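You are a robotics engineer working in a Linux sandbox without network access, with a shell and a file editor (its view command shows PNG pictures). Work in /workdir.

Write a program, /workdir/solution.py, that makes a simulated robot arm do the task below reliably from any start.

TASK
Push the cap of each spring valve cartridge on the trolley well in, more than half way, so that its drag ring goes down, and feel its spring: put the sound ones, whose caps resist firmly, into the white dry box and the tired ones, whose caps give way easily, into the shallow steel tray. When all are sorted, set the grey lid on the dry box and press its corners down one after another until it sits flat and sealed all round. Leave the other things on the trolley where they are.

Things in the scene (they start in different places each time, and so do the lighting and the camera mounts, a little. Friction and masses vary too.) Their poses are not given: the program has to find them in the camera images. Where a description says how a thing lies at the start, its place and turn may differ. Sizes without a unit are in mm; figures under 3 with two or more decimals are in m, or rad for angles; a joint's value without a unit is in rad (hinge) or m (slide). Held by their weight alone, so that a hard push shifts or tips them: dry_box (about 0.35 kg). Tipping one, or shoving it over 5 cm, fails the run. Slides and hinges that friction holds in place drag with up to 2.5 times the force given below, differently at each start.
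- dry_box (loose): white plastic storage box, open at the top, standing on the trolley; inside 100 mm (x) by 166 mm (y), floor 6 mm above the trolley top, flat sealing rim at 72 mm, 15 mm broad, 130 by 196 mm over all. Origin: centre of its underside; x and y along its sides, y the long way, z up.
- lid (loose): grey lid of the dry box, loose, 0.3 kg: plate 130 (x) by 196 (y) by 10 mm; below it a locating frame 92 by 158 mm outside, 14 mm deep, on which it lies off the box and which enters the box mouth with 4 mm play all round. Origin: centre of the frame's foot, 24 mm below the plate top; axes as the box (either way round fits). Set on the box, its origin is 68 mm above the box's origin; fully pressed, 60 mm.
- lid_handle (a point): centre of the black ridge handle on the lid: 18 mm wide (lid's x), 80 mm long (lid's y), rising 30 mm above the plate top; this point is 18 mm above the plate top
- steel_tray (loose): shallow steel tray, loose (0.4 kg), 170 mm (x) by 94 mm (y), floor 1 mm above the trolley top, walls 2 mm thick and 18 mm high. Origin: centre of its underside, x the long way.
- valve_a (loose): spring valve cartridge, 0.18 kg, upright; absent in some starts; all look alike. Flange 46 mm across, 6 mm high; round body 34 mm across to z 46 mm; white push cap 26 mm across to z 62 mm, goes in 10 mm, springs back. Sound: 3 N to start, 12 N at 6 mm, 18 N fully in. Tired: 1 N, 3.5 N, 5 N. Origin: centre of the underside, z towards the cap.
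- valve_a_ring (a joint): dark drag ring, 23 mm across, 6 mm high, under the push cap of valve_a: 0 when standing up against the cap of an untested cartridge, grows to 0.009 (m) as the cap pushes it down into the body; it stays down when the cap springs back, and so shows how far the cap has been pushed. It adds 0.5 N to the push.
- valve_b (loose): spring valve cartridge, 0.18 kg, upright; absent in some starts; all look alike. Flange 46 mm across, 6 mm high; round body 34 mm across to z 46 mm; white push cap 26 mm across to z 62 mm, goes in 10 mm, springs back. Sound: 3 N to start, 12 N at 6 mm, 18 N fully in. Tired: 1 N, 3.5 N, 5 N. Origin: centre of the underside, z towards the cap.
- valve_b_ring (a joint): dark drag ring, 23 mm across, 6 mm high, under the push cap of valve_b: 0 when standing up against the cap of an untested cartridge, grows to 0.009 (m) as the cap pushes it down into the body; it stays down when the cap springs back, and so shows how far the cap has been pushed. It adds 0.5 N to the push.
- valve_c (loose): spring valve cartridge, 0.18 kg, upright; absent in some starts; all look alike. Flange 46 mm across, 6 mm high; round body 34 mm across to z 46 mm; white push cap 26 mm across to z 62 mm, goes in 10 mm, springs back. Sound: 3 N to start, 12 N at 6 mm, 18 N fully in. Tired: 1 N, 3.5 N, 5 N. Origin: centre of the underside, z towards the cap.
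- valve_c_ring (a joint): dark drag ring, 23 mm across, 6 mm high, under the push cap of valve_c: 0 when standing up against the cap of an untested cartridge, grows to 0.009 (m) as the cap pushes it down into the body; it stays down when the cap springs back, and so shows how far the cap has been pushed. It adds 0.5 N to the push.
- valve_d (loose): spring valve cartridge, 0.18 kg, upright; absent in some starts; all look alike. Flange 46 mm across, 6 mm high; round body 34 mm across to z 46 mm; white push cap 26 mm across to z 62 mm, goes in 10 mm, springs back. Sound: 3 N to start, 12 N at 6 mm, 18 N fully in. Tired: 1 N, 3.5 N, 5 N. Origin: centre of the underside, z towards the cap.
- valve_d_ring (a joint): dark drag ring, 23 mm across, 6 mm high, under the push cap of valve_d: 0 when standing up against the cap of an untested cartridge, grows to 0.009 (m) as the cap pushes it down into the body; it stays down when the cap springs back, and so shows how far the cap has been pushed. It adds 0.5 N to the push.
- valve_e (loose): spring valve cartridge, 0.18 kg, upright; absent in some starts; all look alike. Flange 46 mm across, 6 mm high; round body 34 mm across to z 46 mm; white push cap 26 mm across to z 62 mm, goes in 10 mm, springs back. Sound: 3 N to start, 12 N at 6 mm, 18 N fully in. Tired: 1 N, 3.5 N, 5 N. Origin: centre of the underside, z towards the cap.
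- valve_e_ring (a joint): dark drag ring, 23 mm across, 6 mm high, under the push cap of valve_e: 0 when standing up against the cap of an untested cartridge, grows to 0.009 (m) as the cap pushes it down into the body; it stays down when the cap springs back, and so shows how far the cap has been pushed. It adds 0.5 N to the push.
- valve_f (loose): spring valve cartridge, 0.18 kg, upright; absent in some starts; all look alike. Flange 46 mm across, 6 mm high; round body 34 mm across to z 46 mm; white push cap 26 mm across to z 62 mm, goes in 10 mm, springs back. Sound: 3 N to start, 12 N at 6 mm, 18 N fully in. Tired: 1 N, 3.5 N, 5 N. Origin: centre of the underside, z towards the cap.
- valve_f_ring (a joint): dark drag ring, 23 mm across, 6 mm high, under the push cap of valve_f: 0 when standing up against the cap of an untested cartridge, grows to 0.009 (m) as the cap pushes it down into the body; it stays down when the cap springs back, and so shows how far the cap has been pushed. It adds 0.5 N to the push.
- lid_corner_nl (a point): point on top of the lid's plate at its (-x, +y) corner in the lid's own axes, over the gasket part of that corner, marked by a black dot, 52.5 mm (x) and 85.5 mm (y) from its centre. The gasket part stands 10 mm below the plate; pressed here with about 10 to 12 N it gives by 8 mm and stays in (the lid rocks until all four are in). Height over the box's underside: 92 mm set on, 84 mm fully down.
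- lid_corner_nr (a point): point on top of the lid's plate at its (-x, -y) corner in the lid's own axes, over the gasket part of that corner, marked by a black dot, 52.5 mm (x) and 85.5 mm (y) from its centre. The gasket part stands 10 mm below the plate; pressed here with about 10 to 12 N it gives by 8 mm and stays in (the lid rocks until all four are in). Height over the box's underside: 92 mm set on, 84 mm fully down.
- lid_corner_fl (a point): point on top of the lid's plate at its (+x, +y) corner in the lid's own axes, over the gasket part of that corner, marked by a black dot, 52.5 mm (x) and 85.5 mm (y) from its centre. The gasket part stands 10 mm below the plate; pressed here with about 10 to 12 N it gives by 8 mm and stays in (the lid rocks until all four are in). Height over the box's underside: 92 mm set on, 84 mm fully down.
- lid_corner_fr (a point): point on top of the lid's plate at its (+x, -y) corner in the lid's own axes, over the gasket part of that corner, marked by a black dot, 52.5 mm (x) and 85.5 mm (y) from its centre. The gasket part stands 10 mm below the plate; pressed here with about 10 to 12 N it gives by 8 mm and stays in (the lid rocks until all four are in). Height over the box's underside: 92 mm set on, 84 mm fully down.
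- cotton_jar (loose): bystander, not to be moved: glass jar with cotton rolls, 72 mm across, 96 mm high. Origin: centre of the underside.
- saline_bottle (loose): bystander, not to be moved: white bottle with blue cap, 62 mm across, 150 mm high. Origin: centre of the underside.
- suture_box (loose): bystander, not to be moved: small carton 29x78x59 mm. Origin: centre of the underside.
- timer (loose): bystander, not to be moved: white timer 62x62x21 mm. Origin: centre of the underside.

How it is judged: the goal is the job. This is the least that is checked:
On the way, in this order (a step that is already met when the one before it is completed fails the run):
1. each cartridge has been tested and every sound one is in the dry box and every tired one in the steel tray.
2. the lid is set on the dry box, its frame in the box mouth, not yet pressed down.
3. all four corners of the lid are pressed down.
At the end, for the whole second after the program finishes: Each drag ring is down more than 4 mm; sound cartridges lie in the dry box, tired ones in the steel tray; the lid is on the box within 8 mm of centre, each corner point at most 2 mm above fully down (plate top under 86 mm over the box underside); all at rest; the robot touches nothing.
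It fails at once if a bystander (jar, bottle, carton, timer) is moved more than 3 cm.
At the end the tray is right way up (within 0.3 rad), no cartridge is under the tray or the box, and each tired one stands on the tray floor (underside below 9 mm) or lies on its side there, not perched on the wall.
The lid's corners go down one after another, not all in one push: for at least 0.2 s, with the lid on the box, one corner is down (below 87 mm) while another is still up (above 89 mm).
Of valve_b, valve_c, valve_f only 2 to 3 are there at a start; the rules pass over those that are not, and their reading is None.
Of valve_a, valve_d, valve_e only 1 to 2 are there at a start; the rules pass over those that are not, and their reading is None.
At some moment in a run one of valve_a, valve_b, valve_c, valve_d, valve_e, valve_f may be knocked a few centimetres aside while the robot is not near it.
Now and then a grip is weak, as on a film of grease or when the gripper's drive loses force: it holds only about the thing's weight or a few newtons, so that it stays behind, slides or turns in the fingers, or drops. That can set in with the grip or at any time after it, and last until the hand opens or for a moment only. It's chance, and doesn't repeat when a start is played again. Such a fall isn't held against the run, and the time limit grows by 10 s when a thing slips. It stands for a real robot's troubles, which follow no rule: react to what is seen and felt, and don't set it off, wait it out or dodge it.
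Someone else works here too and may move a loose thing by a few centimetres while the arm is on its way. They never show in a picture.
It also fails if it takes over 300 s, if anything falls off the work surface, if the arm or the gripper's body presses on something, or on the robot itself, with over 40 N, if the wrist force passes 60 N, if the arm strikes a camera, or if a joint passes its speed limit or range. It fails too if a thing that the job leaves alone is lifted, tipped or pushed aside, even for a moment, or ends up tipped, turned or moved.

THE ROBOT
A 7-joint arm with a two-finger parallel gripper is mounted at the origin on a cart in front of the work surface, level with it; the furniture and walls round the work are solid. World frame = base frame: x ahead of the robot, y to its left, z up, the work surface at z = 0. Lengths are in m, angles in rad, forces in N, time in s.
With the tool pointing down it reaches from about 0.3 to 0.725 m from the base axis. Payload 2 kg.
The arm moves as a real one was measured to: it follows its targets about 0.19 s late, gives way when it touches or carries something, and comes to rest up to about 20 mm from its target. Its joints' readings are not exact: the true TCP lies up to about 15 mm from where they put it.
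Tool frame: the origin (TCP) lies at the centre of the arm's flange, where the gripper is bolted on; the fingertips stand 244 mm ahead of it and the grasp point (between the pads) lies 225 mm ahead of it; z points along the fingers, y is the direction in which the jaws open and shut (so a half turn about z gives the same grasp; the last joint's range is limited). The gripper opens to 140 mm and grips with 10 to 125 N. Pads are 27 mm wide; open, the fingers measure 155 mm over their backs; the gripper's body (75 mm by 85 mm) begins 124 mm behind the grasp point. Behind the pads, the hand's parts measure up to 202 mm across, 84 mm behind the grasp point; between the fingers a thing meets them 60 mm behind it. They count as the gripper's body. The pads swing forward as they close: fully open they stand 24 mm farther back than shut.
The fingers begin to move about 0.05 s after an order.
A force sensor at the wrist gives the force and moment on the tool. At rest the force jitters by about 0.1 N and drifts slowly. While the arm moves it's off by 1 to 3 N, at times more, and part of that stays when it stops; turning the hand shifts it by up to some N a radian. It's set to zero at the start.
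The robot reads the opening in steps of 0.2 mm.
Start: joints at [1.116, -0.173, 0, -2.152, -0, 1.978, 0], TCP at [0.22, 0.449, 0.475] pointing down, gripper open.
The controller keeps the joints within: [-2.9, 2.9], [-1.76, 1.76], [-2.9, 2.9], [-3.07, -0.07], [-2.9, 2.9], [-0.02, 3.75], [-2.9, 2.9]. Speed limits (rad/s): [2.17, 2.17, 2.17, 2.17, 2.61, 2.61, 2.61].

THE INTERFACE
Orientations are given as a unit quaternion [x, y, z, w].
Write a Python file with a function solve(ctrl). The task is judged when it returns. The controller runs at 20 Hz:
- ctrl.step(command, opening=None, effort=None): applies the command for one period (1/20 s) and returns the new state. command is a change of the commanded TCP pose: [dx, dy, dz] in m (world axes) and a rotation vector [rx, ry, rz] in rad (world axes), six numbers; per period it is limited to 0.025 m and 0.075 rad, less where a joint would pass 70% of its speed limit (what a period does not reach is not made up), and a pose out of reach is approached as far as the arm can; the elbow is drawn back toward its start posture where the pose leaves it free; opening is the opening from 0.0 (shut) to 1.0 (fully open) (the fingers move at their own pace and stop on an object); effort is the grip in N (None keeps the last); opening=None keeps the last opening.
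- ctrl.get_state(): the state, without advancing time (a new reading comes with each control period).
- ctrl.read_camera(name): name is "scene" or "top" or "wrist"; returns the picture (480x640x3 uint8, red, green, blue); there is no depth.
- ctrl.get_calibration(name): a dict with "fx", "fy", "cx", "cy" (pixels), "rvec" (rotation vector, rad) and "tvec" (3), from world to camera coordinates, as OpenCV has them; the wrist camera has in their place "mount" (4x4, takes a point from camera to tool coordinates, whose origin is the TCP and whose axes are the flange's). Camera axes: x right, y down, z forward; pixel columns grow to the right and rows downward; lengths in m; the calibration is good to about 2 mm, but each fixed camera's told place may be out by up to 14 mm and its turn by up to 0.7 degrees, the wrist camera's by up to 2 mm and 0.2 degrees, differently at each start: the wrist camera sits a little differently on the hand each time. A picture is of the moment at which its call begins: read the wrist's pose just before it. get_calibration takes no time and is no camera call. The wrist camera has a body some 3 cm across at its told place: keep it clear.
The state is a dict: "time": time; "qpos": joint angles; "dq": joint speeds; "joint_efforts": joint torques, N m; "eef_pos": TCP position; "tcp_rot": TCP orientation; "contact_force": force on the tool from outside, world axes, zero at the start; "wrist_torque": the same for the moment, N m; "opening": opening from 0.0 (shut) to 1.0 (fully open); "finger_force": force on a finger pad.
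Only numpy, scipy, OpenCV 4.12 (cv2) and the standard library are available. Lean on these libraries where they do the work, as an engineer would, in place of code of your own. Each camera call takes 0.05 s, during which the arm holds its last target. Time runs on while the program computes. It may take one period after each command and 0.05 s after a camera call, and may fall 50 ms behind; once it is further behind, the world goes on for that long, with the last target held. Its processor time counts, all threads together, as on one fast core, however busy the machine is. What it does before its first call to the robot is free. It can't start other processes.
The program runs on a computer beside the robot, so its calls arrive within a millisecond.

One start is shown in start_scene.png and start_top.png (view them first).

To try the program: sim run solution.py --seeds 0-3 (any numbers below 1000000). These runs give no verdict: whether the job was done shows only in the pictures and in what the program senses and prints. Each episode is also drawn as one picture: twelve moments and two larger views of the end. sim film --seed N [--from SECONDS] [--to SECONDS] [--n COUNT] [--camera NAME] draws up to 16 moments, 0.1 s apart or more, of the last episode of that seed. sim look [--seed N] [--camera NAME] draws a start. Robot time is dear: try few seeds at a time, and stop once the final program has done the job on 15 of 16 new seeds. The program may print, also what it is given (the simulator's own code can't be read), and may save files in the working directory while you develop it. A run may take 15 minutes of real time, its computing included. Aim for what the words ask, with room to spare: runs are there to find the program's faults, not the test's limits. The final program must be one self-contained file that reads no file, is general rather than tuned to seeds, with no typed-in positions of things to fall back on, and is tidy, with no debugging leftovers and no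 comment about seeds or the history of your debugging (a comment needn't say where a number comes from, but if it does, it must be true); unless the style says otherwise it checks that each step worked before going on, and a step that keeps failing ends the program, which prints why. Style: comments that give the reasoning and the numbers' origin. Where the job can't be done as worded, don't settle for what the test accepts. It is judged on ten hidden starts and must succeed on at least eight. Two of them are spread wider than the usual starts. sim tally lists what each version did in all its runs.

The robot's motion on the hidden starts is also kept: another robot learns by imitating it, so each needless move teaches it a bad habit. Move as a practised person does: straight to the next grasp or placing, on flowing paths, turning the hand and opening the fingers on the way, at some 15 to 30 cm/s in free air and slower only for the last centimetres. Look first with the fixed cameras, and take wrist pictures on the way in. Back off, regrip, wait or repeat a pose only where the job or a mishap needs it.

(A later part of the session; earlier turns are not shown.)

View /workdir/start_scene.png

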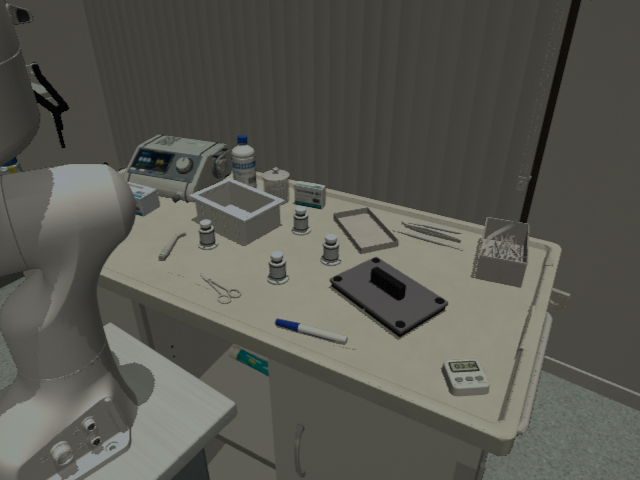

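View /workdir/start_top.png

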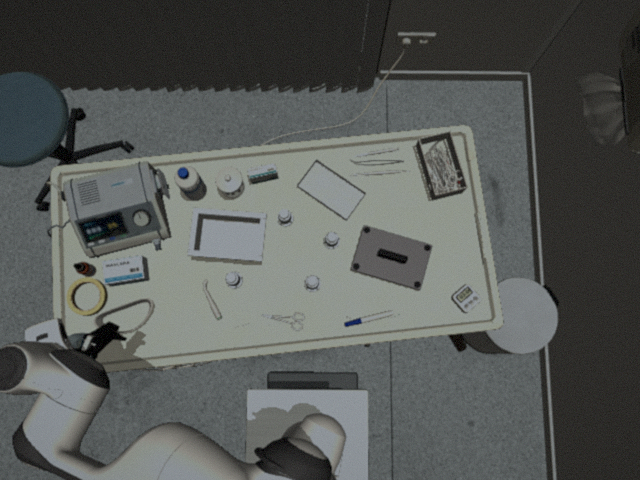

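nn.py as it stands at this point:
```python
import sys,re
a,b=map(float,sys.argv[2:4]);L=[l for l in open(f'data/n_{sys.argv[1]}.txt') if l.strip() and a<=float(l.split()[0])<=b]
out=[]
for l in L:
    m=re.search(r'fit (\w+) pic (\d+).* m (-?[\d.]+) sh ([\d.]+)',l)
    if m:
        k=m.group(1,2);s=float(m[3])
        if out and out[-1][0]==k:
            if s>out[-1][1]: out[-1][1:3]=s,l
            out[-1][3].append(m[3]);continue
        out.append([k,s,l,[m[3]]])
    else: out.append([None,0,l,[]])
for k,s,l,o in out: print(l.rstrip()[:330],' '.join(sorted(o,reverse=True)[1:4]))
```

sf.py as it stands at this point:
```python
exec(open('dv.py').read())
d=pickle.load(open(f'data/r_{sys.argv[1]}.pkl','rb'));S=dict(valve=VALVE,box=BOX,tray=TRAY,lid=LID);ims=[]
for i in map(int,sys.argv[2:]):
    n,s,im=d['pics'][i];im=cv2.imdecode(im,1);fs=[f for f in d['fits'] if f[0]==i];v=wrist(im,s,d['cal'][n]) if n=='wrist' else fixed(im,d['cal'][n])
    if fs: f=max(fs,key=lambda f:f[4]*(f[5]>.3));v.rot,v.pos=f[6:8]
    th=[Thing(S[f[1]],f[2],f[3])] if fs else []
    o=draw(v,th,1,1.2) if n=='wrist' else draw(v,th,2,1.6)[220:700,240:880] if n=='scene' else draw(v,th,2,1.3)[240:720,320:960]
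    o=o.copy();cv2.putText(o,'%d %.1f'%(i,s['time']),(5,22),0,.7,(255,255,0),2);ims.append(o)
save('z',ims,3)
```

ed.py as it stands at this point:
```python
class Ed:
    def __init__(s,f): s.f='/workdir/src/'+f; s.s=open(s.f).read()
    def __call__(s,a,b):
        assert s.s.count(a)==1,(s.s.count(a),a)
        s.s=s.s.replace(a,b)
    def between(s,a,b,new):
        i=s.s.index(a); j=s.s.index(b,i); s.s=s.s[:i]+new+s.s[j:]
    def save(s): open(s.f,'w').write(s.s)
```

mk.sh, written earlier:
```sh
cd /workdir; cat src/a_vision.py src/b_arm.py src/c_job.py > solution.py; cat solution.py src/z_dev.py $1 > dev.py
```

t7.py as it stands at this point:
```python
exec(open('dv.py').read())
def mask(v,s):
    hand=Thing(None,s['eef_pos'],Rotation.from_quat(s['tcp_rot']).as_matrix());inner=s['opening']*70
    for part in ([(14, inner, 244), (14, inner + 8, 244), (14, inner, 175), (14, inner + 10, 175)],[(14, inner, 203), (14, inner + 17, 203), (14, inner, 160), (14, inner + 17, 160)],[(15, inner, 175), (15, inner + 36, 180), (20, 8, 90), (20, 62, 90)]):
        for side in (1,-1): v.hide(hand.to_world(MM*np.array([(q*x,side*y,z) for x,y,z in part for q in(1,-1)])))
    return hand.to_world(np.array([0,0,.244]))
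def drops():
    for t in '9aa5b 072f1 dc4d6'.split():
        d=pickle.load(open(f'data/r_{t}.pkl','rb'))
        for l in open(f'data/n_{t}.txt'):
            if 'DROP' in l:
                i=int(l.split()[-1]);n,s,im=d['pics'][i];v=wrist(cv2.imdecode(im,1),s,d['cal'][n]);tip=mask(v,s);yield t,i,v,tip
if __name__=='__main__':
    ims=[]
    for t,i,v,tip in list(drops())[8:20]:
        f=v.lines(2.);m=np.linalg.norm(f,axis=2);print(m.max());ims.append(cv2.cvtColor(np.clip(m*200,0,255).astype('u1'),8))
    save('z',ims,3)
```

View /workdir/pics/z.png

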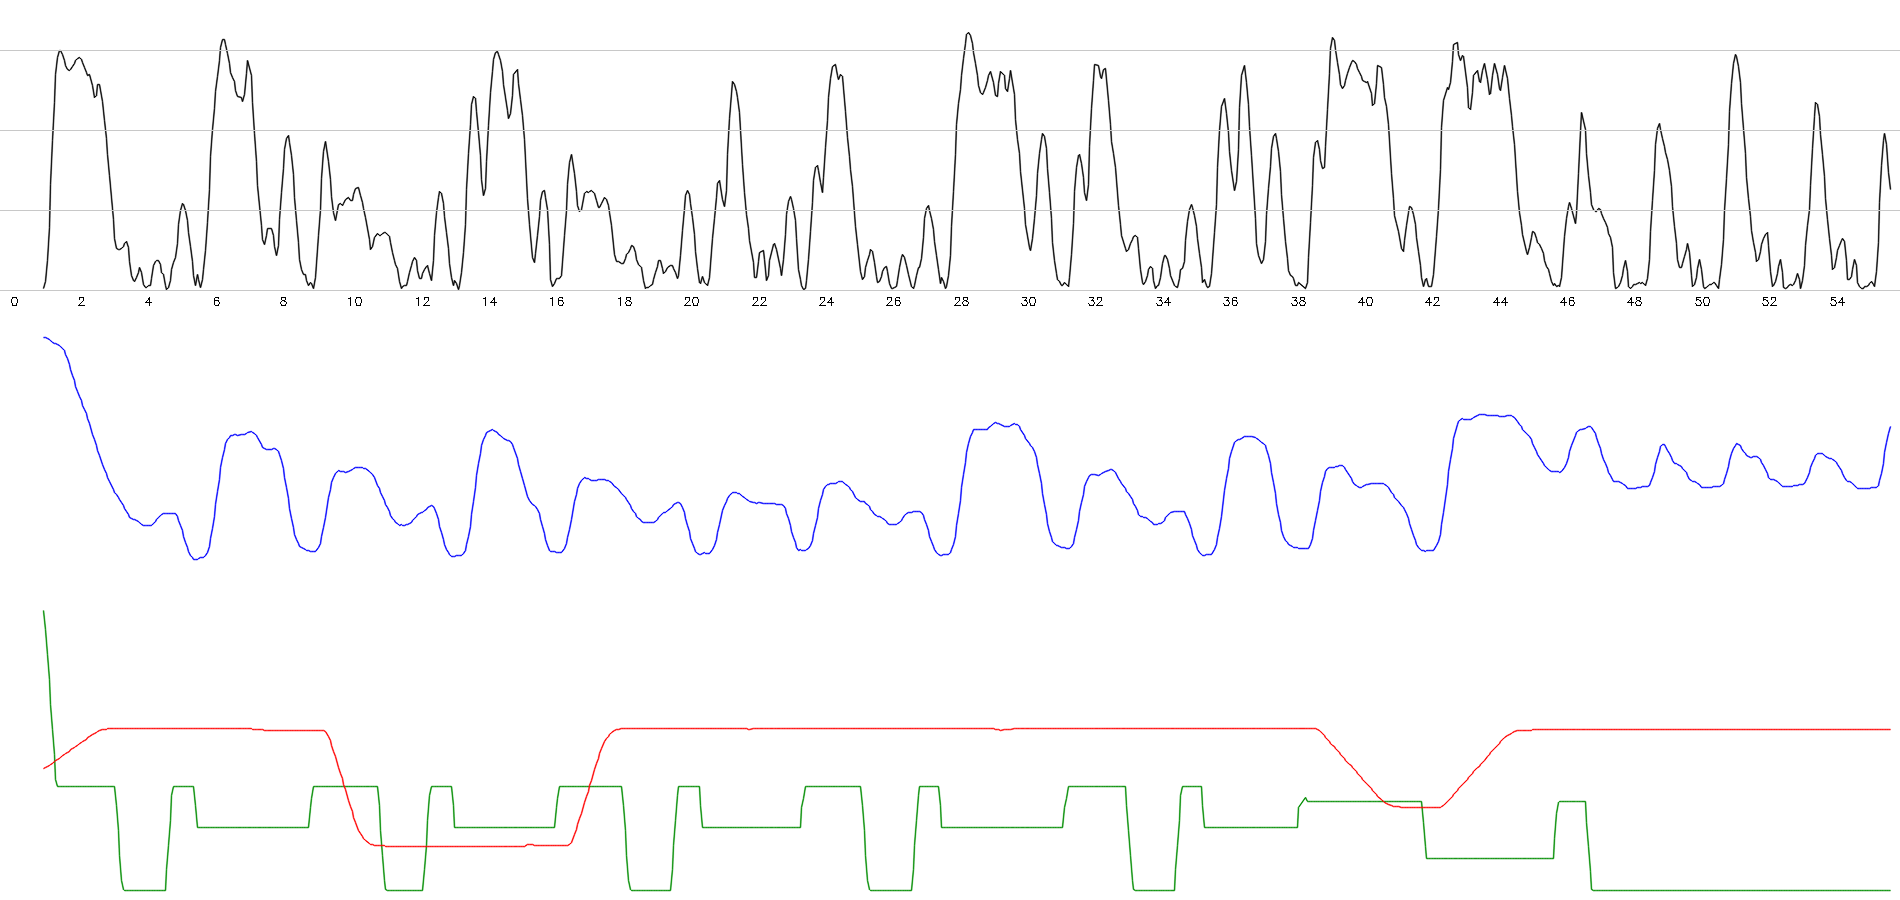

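```bash
cd /workdir; cat > src/hookA.py <<'E'
# dev only: first cartridge placed near the middle and recorded at the end; box misjudged by 11 mm once
ST={}
_cs=Job.choose_slot
def cs(self,c):
    r=_cs(self,c)
    if c is self.box and len(c.contents)==1 and 'a' not in ST:
        return (r[0]*[1,.4,1],)+r[1:]
    return r
Job.choose_slot=cs
_pl=Job.place
def pl(self,v):
    r=_pl(self,v)
    if v.home is self.box and len(self.box.contents)==2 and 'a' not in ST:
        ST['a']=1; v.pos=self.box.to_world(self.box.to_own(v.pos)*[1,2.5,1])
    return r
Job.place=pl
Job.check_contents=lambda s,c:[]
_sl=Job.set_lid_on
def sl(self,d):
    if 'b' not in ST: ST['b']=1; self.box.pos=self.box.pos+[.011,.004,0]
    _sl(self,d)
Job.set_lid_on=sl
E
cat > src/hookB.py <<'E'
# dev only: tip the first cartridge over; force a tray look; drop the lid near the box
ST=dict(t=None)
_sort=Job.sort
def sort(self,v):
    if 'a' not in ST:
        ST['a']=1; self.approach(v); p=v.pos; v.pos=p+[0,0,.066]; self.tip_over(v); v.pos=p
        self.account_for(v,self.arm.tip)
    _sort(self,v)
Job.sort=sort
_cc=Job.check_contents
def cc(self,c):
    if c is self.tray and not self.waiting and 'c' not in ST: ST['c']=1; return c.contents[:1]
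    return _cc(self,c)
Job.check_contents=cc
def HOOK(s,a):
    j=s.job
    if j.held and j.held.shape is LID and ST['t'] is None and np.linalg.norm((j.arm.tip-j.box.pos)[:2])<.075: ST['t']=j.arm.time
    if ST['t'] and j.held and 0<=j.arm.time-ST['t']<.12: return (a[0],.2,a[2])
    return a
E
sh mk.sh src/hookA.py; sim run dev.py --seeds 14; sh mk.sh src/hookB.py; sim run dev.py --seeds 10
```

```text
seed 14: ran (82.14 s, 4.34 s of it while the program computed)
  peaks (forces smoothed over 0.04 s; joint_speed as a share of its limit): {'wrist_N': 56.92, 'joint_speed': 0.61}; upsets: ['valve_f knocked at 59.0 s']
  printed:
    3.9 s: 10.6 N half way in: sound
    10.7 s: 11.1 N half way in: sound
    17.6 s: 4.1 N half way in: tired
    24.4 s: 11.4 N half way in: sound
    29.6 s: making room in the box
    34.1 s: the grip is weak; gripping harder
    35.5 s: cartridge: it may not rest where it should
    36.1 s: found it upright, in its place
    44.9 s: the grip is weak; gripping harder
    45.1 s: lid: it slipped from the fingers
    58.3 s: lid: a corner does not go down
    72.0 s: lid: a corner does not go down
    76.1 s: lid: the fingers came down on something
    78.7 s: lid: the fingers came down on something
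    STOP the lid could not be sealed
    tag 5b8d5
seed 14 drawn, picture: /workdir/pics/film_55_14.png
1 run
seed 10: ran (53.86 s, 1.66 s of it while the program computed)
  peaks (forces smoothed over 0.04 s; joint_speed as a share of its limit): {'wrist_N': 29.96, 'joint_speed': 0.62}; upsets: ['valve_d knocked at 22.5 s']
  printed:
    7.6 s: found it upright
    10.8 s: 11.6 N half way in: sound
    18.1 s: 3.5 N half way in: tired
    24.4 s: 11.7 N half way in: sound
    28.4 s: a cartridge does not show in the tray; looking closer
    30.6 s: found it upright, in its place
    36.1 s: the grip is weak; gripping harder
    36.2 s: lid: it slipped from the fingers
    51.8 s: sealed; the corners stopped within 1.3 mm of one height
    tag 29563
seed 10 drawn, picture: /workdir/pics/film_56_10.png
1 run
```

```bash
cd /workdir; python3 nn.py 5b8d5 49 80 | grep -v scene | cut -c1-420; python3 nn.py 29563 36 43 | grep -v scene| cut -c1-130; sim film --seed 14 --from 51 --to 76 --n 12 --camera scene
```

```text
50.80    fit lid pic 91 wrist [556.6  47.5 144.7] yaw 2.529 [-25.6 -12.6] m 0.77 sh 0.55 tip [556.7  47.7 179.5] 
51.10    fit lid pic 92 wrist [564.7 109.1 144.9] yaw 2.860 [-21.3 -24.8] m 0.72 sh 0.55 tip [564.7 109.4 179.7] 
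51.40    fit lid pic 93 wrist [567.7 159.6 143. ] yaw 3.119 [-16.3 -24.8] m 0.69 sh 0.55 tip [567.5 160.  178.1] 
51.55    fit lid pic 94 wrist [569.2 168.6 137.7] yaw -3.106 [-14.3 -24.4] m 0.73 sh 0.55 tip [569.1 169.  172.6] 
51.55 travel None err [ -0.6  -8.4  61.4 -53.8] 
52.45 lower True err [ 1.7 -0.5  2.3  0.4] 
52.60 seal 
52.80    fit lid pic 95 wrist [572.  177.   76.7] yaw -3.057 [-11.7 -23.5] m 0.60 sh 0.65 tip [570.4 177.  112.2] 
53.10    fit lid pic 96 wrist [571.9 176.4  75.7] yaw -3.057 [-11.9 -22.7] m 0.59 sh 0.68 tip [571.7 177.2 135.3] 
53.80 travel None err [ 2.6 -3.7 26.4  0.9] 
54.85 push [ 513.7  253.3  101.3 1660.4] 127.7/0.0 125.4/-0.3 123.3/0.4 121.1/0.4 118.7/0.7 116.2/0.4 113.5/0.4 110.6/0.7 107.5/0.6 104.4/0.6 101.3/0.2 99.4/11.0 99.3/10.0 99.2/12.0 99.0/11.9 98.7/12.2 98.1/12.8 97.1/13.5 95.6/13.8 93.5/15.2 93.1/24.4 93.0/26.3 lat [-4.2 -1.7 26.3] 
56.20 travel None err [-11.8  -3.6  14.9  -0.6] 
57.65 push [ 615.3  262.   101.3 1660.4] 117.7/0.0 116.0/-1.2 115.3/-0.5 114.9/0.2 114.0/0.4 112.9/-0.2 111.5/-0.1 109.6/0.4 107.3/0.3 105.2/5.3 104.9/6.5 104.8/9.5 104.7/10.7 104.6/12.0 104.5/13.7 104.4/15.3 104.2/17.5 104.0/19.4 103.9/21.3 103.7/23.0 103.4/25.0 103.2/26.2 102.8/27.3 102.2/27.9 101.3/27.8 99.4/25.2 95.7/21.4 88 
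58.55 find_again 
59.65 travel None err [ 2.7  4.5  2.9 -1.9] 
60.70    fit lid pic 97 wrist [552.8 170.5  72.6] yaw 0.271 [-103.1   33.5] m 0.83 sh 0.86 tip [571.  178.2 158. ] 0.83 0.81 0.45
61.00    fit lid pic 98 wrist [552.8 170.5  72.6] yaw 0.271 [-103.1   33.9] m 0.83 sh 0.86 tip [571.7 177.4 158.1] 
61.00 pick_lid 
61.20    fit lid pic 99 wrist [552.8 170.5  72.4] yaw 0.271 [-102.    34.6] m 0.83 sh 0.85 tip [571.4 177.3 157.9] 
61.50    fit lid pic 100 wrist [552.6 170.5  72.4] yaw 0.271 [-101.8   34.3] m 0.78 sh 0.72 tip [558.9 173.4 150.2] 
61.55 travel None err [  4.5   0.4  44.  -37.1] 
62.20 lower False err [-1.1 -1.1  1.2 -0.8] 
62.45 grip gap 16.0 [ -1.8   2.3 276.3] 
62.45 set_lid_on 
63.70 travel None err [ 7.3 -0.5  8.8 18.5] 
64.05    fit box pic 101 wrist [551.1 171.4   6. ] yaw 0.189 [-23.7   7. ] m 0.00 sh 0.00 tip [428.1 164.5 148.3] 0.00
64.10    fit box pic 102 wrist [551.1 171.4   6. ] yaw 0.189 [-23.7   7. ] m 0.00 sh 0.00 tip [428.4 164.8 147.7] 0.00
64.60    fit lid pic 104 wrist [473.7 169.8 143.7] yaw 0.096 [-84.8  58.4] m 0.63 sh 0.55 tip [472.6 170.3 174.4] 
64.90    fit lid pic 105 wrist [541. 174. 143.] yaw 0.090 [-66.3  67.1] m 0.65 sh 0.55 tip [540.1 174.7 173.5] 
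65.05    fit lid pic 106 wrist [557.8 176.1 135.1] yaw 0.087 [-42.9  71. ] m 0.71 sh 0.54 tip [557.2 176.8 165.6] 
65.05 travel None err [-11.7  -0.9  53.5  -1.6] 
65.70 lower True err [-0.6 -0.6 -0.6  0. ] 
65.85 seal 
66.05    fit lid pic 107 wrist [568.3 175.3  76.9] yaw 0.091 [-43.7  72.9] m 0.76 sh 0.65 tip [570.3 177.1 111.3] 
66.35    fit lid pic 108 wrist [568.9 174.9  76.4] yaw 0.086 [-42.3  73.8] m 0.77 sh 0.68 tip [568.7 177.1 132.9] 
66.65    fit lid pic 109 wrist [568.7 174.9  74.1] yaw 0.086 [-42.6  73.3] m 0.72 sh 0.70 tip [549.9 209.2 148.9] 
67.05 travel None err [ 3.5 -3.7 45.9 -0.5] 
68.75 push [ 510.1  253.8  101.3 1658.6] 136.6/0.0 133.2/-0.3 129.8/-0.2 126.1/-0.4 122.2/-0.4 118.4/-0.6 114.7/-0.8 111.2/-0.8 107.8/-0.8 104.5/-0.2 103.5/8.0 103.6/9.0 103.5/10.4 103.3/13.0 103.2/14.4 103.1/16.4 102.9/18.7 102.8/21.7 102.6/23.8 102.5/26.4 102.3/28.1 102.2/30.7 102.0/33.3 101.8/35.4 101.6/37.2 101.4/38.5 101.2/ 
70.25 travel None err [-11.7  -2.5  23.5  -2.5] 
71.40 push [ 611.7  262.6  101.3 1658.6] 117.9/0.0 116.7/-1.5 116.2/-0.6 115.7/-0.5 114.6/-0.4 113.1/-0.7 111.3/-0.4 109.2/0.1 106.7/2.0 105.0/6.1 104.4/6.3 104.3/7.7 104.1/8.5 104.0/10.0 103.7/10.9 103.1/12.6 102.2/13.1 100.8/13.5 98.8/12.8 95.9/11.3 91.8/9.2 86.1/5.5 78.4/6.4 70.6/6.3 lat [8.1 5.8 6.3] 
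72.20 find_again 
73.30 travel None err [ 2.5  5.7  3.9 -2. ] 
74.31    fit lid pic 110 wrist [624.5 163.9  53.2] yaw 0.325 [692.3  98.2] m 0.66 sh 0.82 tip [568.4 177.4 158. ] 0.62 0.33 0.29
74.61    fit lid pic 111 wrist [624.4 163.9  53.2] yaw 0.327 [693.6  99.4] m 0.67 sh 0.83 tip [569.  176.7 158.5] 
74.61 pick_lid 
74.81    fit lid pic 112 wrist [624.3 163.8  53.2] yaw 0.326 [694.7 100.1] m 0.65 sh 0.79 tip [569.4 176.8 158.6] 
75.11    fit lid pic 113 wrist [623.4 163.5  53.2] yaw 0.323 [694.3 100.3] m 0.67 sh 0.77 tip [603.3 170.6 159.8] 
75.41    fit lid pic 114 wrist [622.7 163.9  53.7] yaw 0.322 [692.5 100. ] m 0.80 sh 0.60 tip [638.7 164.8 138.5] 
75.41 travel None err [ -5.9  -2.   62.9 -21.7] 
76.06 lower True err [ 6.7  0.4 15.2 -1.7] 
76.11 find_again 
76.81 travel None err [15.6  2.  -5.7 -0.2] 
77.76    fit lid pic 115 wrist [622.3 166.1  49.9] yaw 0.308 [679.8 110.2] m 0.54 sh 0.95 tip [622.4 163.5 155.7] 0.50 0.45 0.30
78.01    fit lid pic 116 wrist [622.2 166.6  49.1] yaw 0.308 [679.2 109.9] m 0.50 sh 0.95 tip [624.1 163.5 155.7] 
78.01 pick_lid 
78.21    fit lid pic 117 wrist [622.  166.8  48.7] yaw 0.307 [679.5 109.1] m 0.51 sh 0.92 tip [625.1 164.1 155.5] 
78.26 travel None err [-14.9  -4.8  80.4   9.9] 
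78.71 lower True err [ 0.  -1.1 26.4  0.1] 
78.76 find_again 
79.36 travel None err [ 12.7   1.9 -10.7   0.4] 
36.01    fit lid pic 52 wrist [ 584.5 -267.2  122.2] yaw 2.857 [ -8.6 -33. ] m 0.86 sh 0.55 tip [ 583.6 -266.3  153.7] 
36.46 find_again 
37.06 travel None err [ 0.3  3.6  3.  -3. ] 
38.11    fit lid pic 53 wrist [ 588.3 -292.2   75.7] yaw 2.888 [-5.  13.2] m 0.77 sh 0.91 tip [ 589.  -297.2  155.1] 0.77 0.77 0.4
38.41    fit lid pic 54 wrist [ 588.4 -292.2   75.6] yaw 2.887 [-5.4 13.9] m 0.79 sh 0.92 tip [ 588.5 -298.1  155. ] 
38.41 pick_lid 
38.61    fit lid pic 55 wrist [ 588.3 -292.2   75.7] yaw 2.887 [-4.6 13.4] m 0.75 sh 0.74 tip [ 589.9 -298.2  155.1] 
38.86    fit lid pic 56 wrist [ 588.6 -292.2   75.7] yaw 2.887 [-6.7 14.4] m 0.90 sh 0.67 tip [ 591.3 -295.   148.5] 
38.86 travel None err [ 3.  -3.2 41.8 34.4] 
39.46 lower False err [-0.2  2.6  1.6 -6.4] 
39.71 grip gap 16.2 [ -1.9   0.6 274.3] 
39.71 set_lid_on 
39.91    fit lid pic 57 wrist [ 589.4 -291.8   76.5] yaw 2.884 [-2.7  8.1] m 0.81 sh 0.56 tip [ 588.2 -290.2  106.5] 
40.21    fit lid pic 58 wrist [ 590.  -292.1   94.2] yaw 2.888 [-2.9  7.2] m 0.80 sh 0.56 tip [ 588.8 -290.6  124.2] 
40.51    fit lid pic 59 wrist [ 587.9 -308.4  106.4] yaw 2.963 [-4.5  9.8] m 0.85 sh 0.56 tip [ 586.6 -307.   136.4] 
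40.51 travel None err [ -2.4  13.1  31.8 -55.1] 
41.76 lower True err [-0.4  1.9 -2.5 -0.5] 
41.91 seal 
42.11    fit lid pic 60 wrist [ 590.2 -320.2   72.1] yaw 3.018 [-6.4 13.5] m 0.87 sh 0.65 tip [ 588.5 -319.8  103.1] 
42.41    fit lid pic 61 wrist [ 590.  -320.7   72. ] yaw 3.016 [-6.7 16. ] m 0.91 sh 0.68 tip [ 590.3 -319.7  128.3] 
42.71    fit lid pic 62 wrist [ 589.7 -321.5   71.7] yaw 3.018 [-8.8 18. ] m 0.75 sh 0.65 tip [ 576.1 -340.5  149.5] 
picture: /workdir/pics/part_2_14.png
```

View /workdir/pics/part_2_14.png

```bash
cd /workdir; python3 nn.py 5b8d5 40 52 | grep -v 'fit lid'| cut -c1-130; python3 nn.py 5b8d5 57 58 | cut -c180-;  python3 nn.py 5b8d5 68 69 | cut -c300-; python3 sf.py 5b8d5 95 96 97 101 108 110
```

View /workdir/pics/z.png

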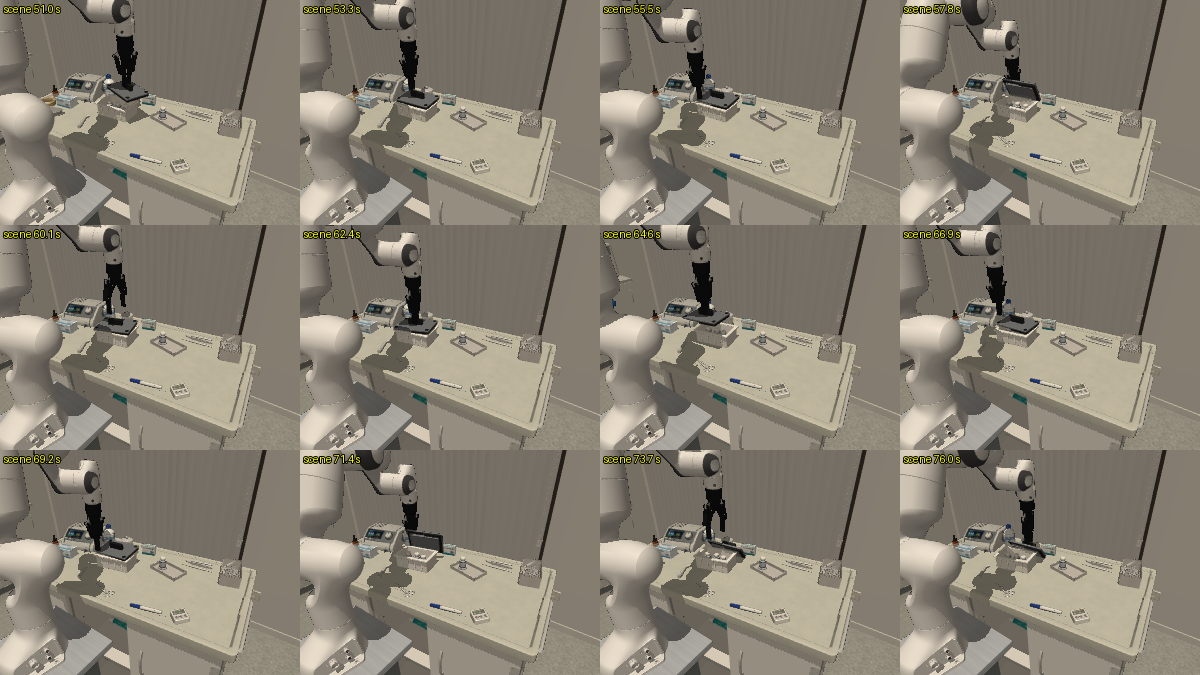

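```text
40.55 lower True err [ 0.1 -0.8  3.3  0. ] 
40.75 valves [] 
40.75 pick_lid 
43.80 travel None err [-2.3 12.3 46.6 59. ] 
44.40 lower False err [-2.6  0.7  1.4  0.9] 
44.65 grip gap 16.0 [  1.3   0.2 275.5] 
44.65 set_lid_on 
44.85    fit box pic 79 scene [559.9 179.1   0. ] yaw 0.118 [-0. -0.] m 0.86 sh 1.00 tip [ 535.8 -282.8   37.8] 0.86
45.35 find_again 
45.85 travel None err [-0.5  0.8 -8.2  9.3] 
47.15 pick_lid 
47.55 travel None err [-0.4  1.2 96.6 50.4] 
48.25 lower False err [-0.9 -0.2  2.6  1.4] 
48.50 grip gap 15.7 [ -0.2   0.7 277.1] 
48.50 set_lid_on 
48.70    fit box pic 84 scene [559.9 179.1   0. ] yaw 0.118 [-0. -0.] m 0.86 sh 1.00 tip [ 536.6 -286.1   39.5] 0.86
49.00    fit box pic 85 scene [559.9 179.1   0. ] yaw 0.118 [-0. -0.] m 0.86 sh 1.00 tip [ 535.6 -284.7   70.2] 0.86
49.30    fit box pic 86 scene [559.9 179.1   0. ] yaw 0.118 [-0. -0.] m 0.86 sh 1.00 tip [ 540.9 -259.4  147.5] 0.86
49.60    fit box pic 87 scene [559.8 179.3   0. ] yaw 0.115 [-0. -0.] m 0.85 sh 1.00 tip [ 545.1 -195.8  174.3] 0.85
49.90    fit box pic 88 scene [559.7 181.2   0. ] yaw 0.119 [-0. -0.] m 0.54 sh 1.00 tip [ 548.3 -137.2  176.7] 0.54
50.20    fit box pic 89 scene [560.5 179.2   0. ] yaw 0.125 [-0. -0.] m 0.44 sh 1.00 tip [552.8 -72.9 180.5] 0.44
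50.50    fit box pic 90 scene [559.2 179.2   0. ] yaw 0.108 [-0. -0.] m 0.37 sh 1.00 tip [555.5 -13.4 178.3] 0.37
51.55 travel None err [ -0.6  -8.4  61.4 -53.8] 
.6/12.0 104.5/13.7 104.4/15.3 104.2/17.5 104.0/19.4 103.9/21.3 103.7/23.0 103.4/25.0 103.2/26.2 102.8/27.3 102.2/27.9 101.3/27.8 99.4/25.2 95.7/21.4 88 
.4 101.6/37.2 101.4/38.5 101.2/
```

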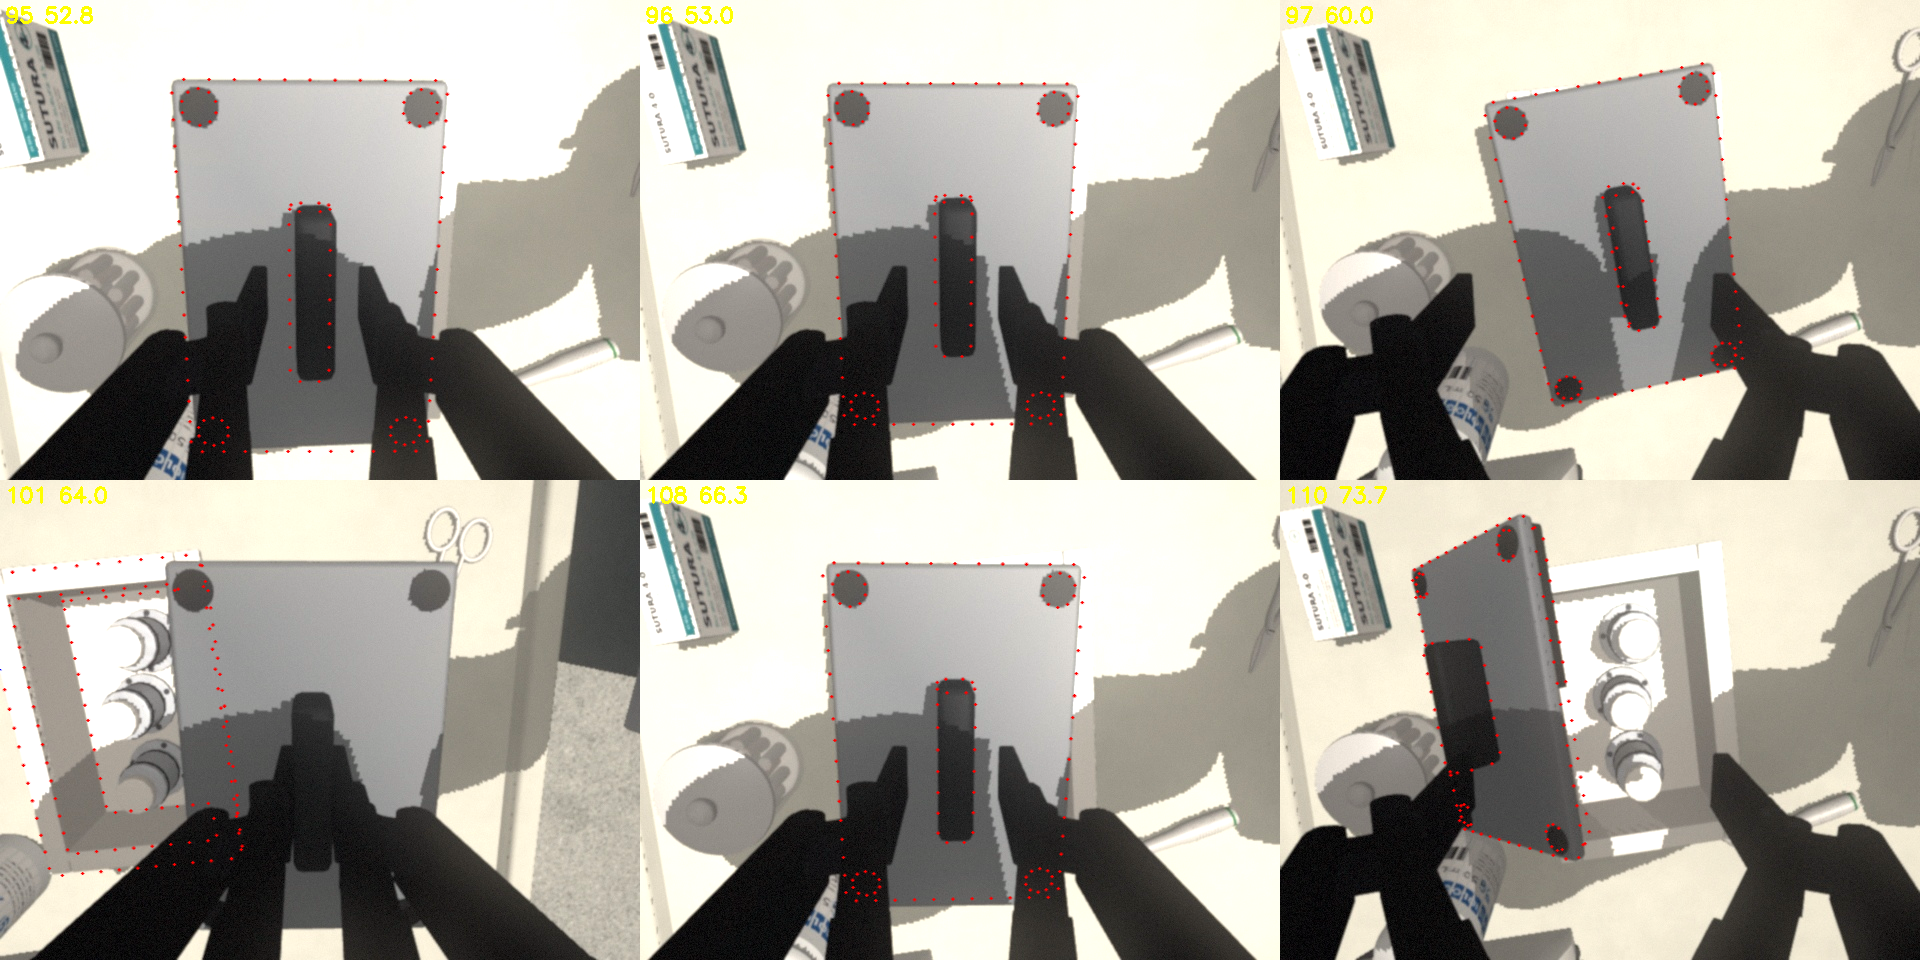

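```bash
cd /workdir; cat > t10.py <<'E'
exec(open('t7.py').read().split("def drops")[0])
import glob,os
for f in sorted(glob.glob('data/n_*.txt'),key=os.path.getmtime):
    t=f[7:12]
    if not os.path.exists(f'data/r_{t}.pkl'): continue
    d=pickle.load(open(f'data/r_{t}.pkl','rb'));L=open(f).read().split('\n')
    for k,l in enumerate(L):
        if l.endswith(' seal '.rstrip()) or l.rstrip().endswith(' seal'):
            idx=[int(x.split('pic ')[1].split()[0]) for x in L[k+1:k+8] if 'fit lid' in x]
            bx=[x for x in d['fits'] if x[1]=='box' and x[0]<idx[0] and d['pics'][x[0]][0]=='wrist' and x[4]>.5 and x[5]>.45][-2:]
            res=[]
            for x in bx:
                n,s,im=d['pics'][x[0]];v=wrist(cv2.imdecode(im,1),s,d['cal'][n]);mask(v,s)
                b,m,_=refine(Thing(BOX,x[2],x[3]),v,height=.01,tilt=.05,reaches=(3,2,2,2));res.append(b.rot[:2,2]*1e3)
            print(t,'box',*res,bx[-1][3][:2,2]*1e3,'z %.1f'%(bx[-1][2][2]*1e3),[x for x in L[:k] if 'lower' in x][-1][-24:])
            for i in sorted(set(idx)):
                x=max([x for x in d['fits'] if x[0]==i],key=lambda x:x[4])
                n,s,im=d['pics'][i];v=wrist(cv2.imdecode(im,1),s,d['cal'][n]);mask(v,s)
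                b,m,_=refine(Thing(LID,x[2],x[3]),v,height=.01,tilt=.05,reaches=(5,4,3,2,2,2))
                print('     lid',b.rot[:2,2]*1e3,'z %.1f'%((b.pos[2]-bx[-1][2][2])*1e3),'m %.2f'%m)
E
python3 t10.py
```

```text
695f6 box [-12.1  15.7] [-6.1 12. ] [-8.5  7.5] z 2.1 rr [-0.2  0.4 -2.3  0.1]
     lid [-10.8   8.2] z 67.8 m 0.90
     lid [-10.5  11. ] z 67.7 m 0.93
     lid [-8.9 11.3] z 68.0 m 0.89
b6056 box [-11.9  21.3] [-12.9  22.5] [-14.3  13.7] z 9.6 rr [ 0.8  0.6 -3.8  0.9]
     lid [-13.8  16.2] z 65.2 m 0.91
     lid [-10.3  17. ] z 65.0 m 0.92
     lid [-11.6  18.9] z 65.4 m 0.93
dc4d6 box [-8.2 20. ] [-7.1 18.3] [-8.8 19. ] z 8.9 rr [-0.2  0.7 -3.9 -0.2]
     lid [-4.4 15.5] z 64.9 m 0.74
     lid [-4.2 19.8] z 65.3 m 0.81
     lid [-4.8 26.2] z 65.2 m 0.83
d6317 box [-12.5   2.7] [-6.8 21.3] [-10.5  11.8] z 6.7 rr [ 0.6  1.3 -1.2  2.1]
     lid [-13.3  15.5] z 67.3 m 0.90
     lid [-12.6  16.6] z 67.0 m 0.92
     lid [-25.    4.5] z 67.4 m 0.64
bfb6d box [-9.9  9.5] [-13.5  13.8] [-6.9  7. ] z 3.7 rr [ 0.2  2.2  1.4 -0.4]
     lid [-16.9   9.2] z 68.0 m 0.91
     lid [-14.5  12.1] z 68.8 m 0.91
     lid [-26.    6.7] z 67.5 m 0.61
a248a box [-8.8 18.1] [-8.8 17.5] [-9.9 18. ] z 8.8 rr [ 0.2  1.  -2.  -0. ]
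     lid [-9.1 16.1] z 64.6 m 0.88
     lid [-9.4 17.1] z 64.5 m 0.91
     lid [-11.7  20.1] z 64.7 m 0.87
b85c9 box [-7.  28.8] [-8.9  9.1] [-8.6 17.3] z 9.1 rr [ 0.   1.1 -1.5  1.9]
     lid [-5.2 20.1] z 64.9 m 0.86
     lid [-3.8 19.4] z 64.8 m 0.88
     lid [-5.3 22.6] z 65.1 m 0.86
58e0e box [10.8 12.2] [ 3.1 10. ] [2.7 6.5] z 5.4 rr [-0.2 -1.  -1.3 -0. ]
     lid [-22.9  10.1] z 68.7 m 0.87
     lid [-22.6  14. ] z 69.6 m 0.90
     lid [-4.5 35.2] z 66.0 m 0.65
5b8d5 box [-23.5   9.5] [-23.5   8.4] [-23.    9.2] z 6.0 rr [ 1.7 -0.5  2.3  0.4]
     lid [-28.3  -1.3] z 69.2 m 0.67
     lid [-64.4   6. ] z 68.9 m 0.68
5b8d5 box [-23.5   9.5] [-23.5   8.4] [-23.    9.2] z 6.0 rr [-0.6 -0.6 -0.6  0. ]
     lid [-53.9  72.5] z 69.0 m 0.61
     lid [-41.2  58.5] z 68.8 m 0.79
     lid [-35.6  13.9] z 70.1 m 0.76
29563 box [-12.8  23.2] [-10.  24.] [-14.6  21.1] z 5.4 rr [-0.4  1.9 -2.5 -0.5]
     lid [-10.5  16.7] z 66.8 m 0.88
     lid [-9.4 19.2] z 66.7 m 0.92
     lid [-9.3 21.4] z 66.4 m 0.91
```

```bash
cd /workdir; python3 - <<'E'
import pickle,numpy as np
d=pickle.load(open('data/r_5b8d5.pkl','rb'))['log']
f=np.array([np.linalg.norm(s['contact_force']) for s in d])
for i in np.argsort(-f)[:6]: print(round(d[i]['time'],2),np.round(d[i]['contact_force'],1))
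E
grep ' push' data/n_5b8d5.txt | tail -2 | cut -c300-
cat > e10.py <<'E'
from ed import Ed
e=Ed('c_job.py')
e("others = [t for t in [self.box, self.lid] + self.valves() if t is not thing]","others = [t for t in [self.box] + [self.lid] * (not self.holding(LID)) + self.valves() if t is not thing]")
e("if not (self.held and thing.shape is LID is self.held.shape):","if thing is not self.lid or not self.holding(LID):")
e("    def valves(self):","""    def holding(self, shape):
        return self.held is not None and self.held.shape is shape

    def valves(self):""")
e("if self.held.shape is VALVE and not self.held.lying","if self.holding(VALVE) and not self.held.lying")
e("""        # A little inside the dots, so that the push stays over the box's foot.
        spots = np.c_[np.sign(CORNERS) * [51, 82], np.full(4, 24)] * MM
""","""        # On the inner side of the dots, over the frame: a push there tips neither the box nor,
        # should its frame have caught on the rim, the lid.
        spots = np.c_[np.sign(CORNERS) * [46, 79], np.full(4, 24)] * MM
""")
e("""            # A gasket part takes up to 2.5 times 12 N, and the fingertips have 4/5 of the lever.
""","""            # A gasket part takes up to 2.5 times 12 N, and the fingertips have 9/10 of the lever.
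""")
e("arm.ref[3]], 45, given)","arm.ref[3]], 38, given)")
e("""            if forces[-1] < 10 or abs(heights.min() - (plate - 0.007)) > 0.007:
""","""            depth = plate - heights.min()
            if forces[-1] < 10 or depth > 0.014 or depth < (0 if given(heights, forces) else 0.004):
""")
e.save()
E
python3 e10.py; cat > src/hookA.py <<'E'
ST={}
_sl=Job.set_lid_on
def sl(self,d):
    if 'b' not in ST: ST['b']=1; self.box.pos=self.box.pos+[.011,.004,0]
    _sl(self,d)
Job.set_lid_on=sl
E
sh mk.sh src/hookA.py; sim run dev.py --seeds 10;  python3 nn.py 29563 28 80 | grep -v 'scene\|fit lid' | cut -c1-520
```

```text
68.75 [-20.8  -5.9  94.1]
68.85 [-8.5 -1.5 48.9]
68.8 [-9.2 -1.1 47.4]
68.6 [-5.9  0.  44.5]
68.55 [-4.3 -0.1 43.9]
68.5 [-4.  0. 43.]
.4 101.6/37.2 101.4/38.5 101.2/39.4 100.9/40.6 100.7/41.7 100.4/42.6 100.0/43.5 99.5/44.1 98.4/33.3 95.5/17.1 90.5/93.7 lat [-20.4  -6.6  93.7]
8 6.3]
seed 10: ran (64.61 s, 2.36 s of it while the program computed)
  peaks (forces smoothed over 0.04 s; joint_speed as a share of its limit): {'wrist_N': 39.74, 'joint_speed': 0.53}; upsets: ['valve_d knocked at 17.9 s']
  printed:
    4.6 s: 11.7 N half way in: sound
    11.7 s: 4.1 N half way in: tired
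    18.2 s: 11.1 N half way in: sound
    22.2 s: a sorted cartridge has been knocked aside
    40.9 s: lid: a corner does not go down
    44.2 s: lid: the fingers came down on something
    62.5 s: sealed; the corners stopped within 1.7 mm of one height
    tag 29563
seed 10 drawn, picture: /workdir/pics/film_57_10.png
1 run
30.40 travel None err [ 0.7  4.  29.7 -4.9] 
32.15 lower True err [-0.2  0.7  4.5 -3.9] 
32.30 seal 
33.50 travel None err [ 1.5  2.8 29.8 -4.7] 
34.55 push [ 545.  -390.3  101.2 1447. ] 128.3/0.0 125.7/-0.7 123.4/-0.1 121.1/0.1 118.7/-0.0 116.4/0.1 113.8/0.2 111.1/-0.1 108.3/-0.1 105.3/0.1 102.3/5.4 101.3/7.4 101.2/8.8 101.1/10.4 101.0/11.5 100.8/12.4 100.2/13.3 99.1/14.0 97.6/15.1 95.8/15.7 95.1/22.7 95.0/24.5 lat [-3.   1.3 24.5] 
36.15 travel None err [-1.3 -9.7 23.6 -1.2] 
37.35 push [ 565.7 -233.7  101.2 1447. ] 125.7/0.0 124.9/0.7 123.9/0.5 122.3/0.7 120.3/0.5 118.0/0.3 115.4/0.0 112.4/-0.1 109.1/0.4 105.8/0.4 104.0/8.0 104.0/7.6 104.0/10.0 103.8/12.0 103.7/13.3 103.6/15.1 103.4/17.5 103.3/20.0 103.1/22.2 103.0/24.2 102.9/25.2 100.6/10.8 94.8/18.3 93.5/28.7 93.4/35.0 lat [-6.7  3.3 35. ] 
38.80 travel None err [-6.8  3.1 13.   1.1] 
40.30 push [ 656.9 -245.8  101.2 1447. ] 115.2/0.0 114.9/-0.7 115.5/-0.3 115.9/0.3 115.7/-0.1 114.9/0.2 113.4/0.6 111.2/0.5 108.4/0.3 106.5/7.0 106.4/7.0 106.3/8.3 106.2/10.0 106.0/12.0 105.8/12.9 105.4/14.8 105.1/17.6 104.9/20.2 104.8/21.8 104.7/23.4 104.6/25.1 104.5/27.1 104.3/29.1 104.2/30.7 104.1/32.0 104.1/33.0 104.0/34.2 1 
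41.15 find_again 
42.30 travel None err [ 2.5  3.5  2.3 -2. ] 
43.51 pick_lid 
43.61 travel None err [ 3.5  1.4 54.9 -1.4] 
44.21 lower True err [-0.5  0.6  0.6  1.1] 
44.26 find_again 
44.76 travel None err [ -4.    1.9 -19.2   1.3] 
46.16 pick_lid 
46.26 travel None err [ 2.9 -0.8 47.6  1.9] 
46.86 lower False err [-0.5  0.4  0.8  0.6] 
47.16 grip gap 16.2 [  0.    0.1 279.8] 
47.16 set_lid_on 
48.46 travel None err [ 8.3  0.8  7.7 -1.9] 
48.81    fit box pic 58 wrist [ 591.7 -324.6    5.8] yaw 3.021 [-16.8  18.2] m 0.92 sh 0.44 tip [ 462.9 -298.6  148.1] 0.89
48.86    fit box pic 59 wrist [ 591.6 -324.5    5.9] yaw 3.022 [-17.9  17.7] m 0.89 sh 0.47 tip [ 462.8 -299.   148.2] 
49.71 travel None err [-13.2   4.1  27.9   3.8] 
51.01 lower False err [-1.5  1.  -9.   0.4] 
51.16 seal 
52.36 travel None err [ 2.8  2.8 47.1 -2.3] 
54.01 push [ 531.3 -394.2  101.2 1438.1] 136.8/0.0 133.7/0.1 130.6/-0.5 127.1/-0.3 123.3/-0.5 119.4/-0.5 115.7/-0.6 112.1/-0.5 108.6/-0.5 105.3/-0.8 102.2/-0.4 99.2/-0.5 96.3/-0.6 94.1/15.8 94.3/6.1 94.2/8.0 94.1/9.9 94.0/12.4 93.8/14.9 93.7/17.2 93.6/19.0 93.5/21.4 93.4/23.8 93.2/26.3 93.1/28.3 93.0/30.1 92.9/31.3 92.9/32.3 92. 
55.71 travel None err [ -2.1 -10.   40.9   0.3] 
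57.26 push [ 552.2 -237.7  101.2 1438.1] 125.4/0.0 124.7/0.7 123.5/0.5 122.0/0.7 119.9/1.1 117.6/1.3 114.9/0.5 111.8/1.1 108.6/1.0 105.3/1.0 101.9/0.2 98.5/-0.4 95.3/0.3 93.2/17.0 93.5/7.7 93.4/10.1 93.3/12.3 93.2/13.8 93.1/16.6 92.9/18.9 92.8/21.5 92.7/23.3 92.6/25.8 92.5/28.0 92.4/30.4 92.3/31.5 92.3/33.1 92.2/34.1 92.1/35.2 9 
58.71 travel None err [-10.4   2.8  19.    1.8] 
59.71 push [ 642.6 -249.4  101.2 1438.1] 116.5/0.0 115.0/-1.2 114.6/-0.7 114.4/-0.3 113.8/-0.4 112.9/0.2 111.6/0.2 109.7/0.2 107.3/-0.0 104.5/-0.4 101.4/-0.1 99.7/7.4 99.5/6.6 99.4/8.7 99.2/8.8 98.6/9.6 97.6/10.4 96.1/12.0 94.3/13.4 93.7/19.3 93.6/21.8 lat [-3.4  1.8 21.8] 
61.26 travel None err [ 0.1  9.1 19.4 -1.9] 
62.16 push [ 621.6 -405.9  101.2 1438.1] 122.1/0.0 122.3/0.7 122.2/1.2 121.1/0.8 119.3/0.7 116.8/0.3 113.8/0.3 110.5/-0.1 107.0/-0.1 103.4/0.0 100.6/6.0 99.5/5.9 99.1/6.7 98.6/7.1 97.7/7.5 96.3/8.3 94.4/9.4 93.8/14.5 93.7/18.7 lat [-3.2  3.1 18.7] 
63.06 check_contents 
63.11    fit tray pic 66 top [652.5  23.4  -0. ] yaw 1.634 [0. 0.] m 0.64 sh 1.00 tip [ 622.5 -406.8  150.3] 0.64
63.11 spot pic 66 [(0.5, [34.0, -23.0]), (0.63, [0.0, 3.0])]
```

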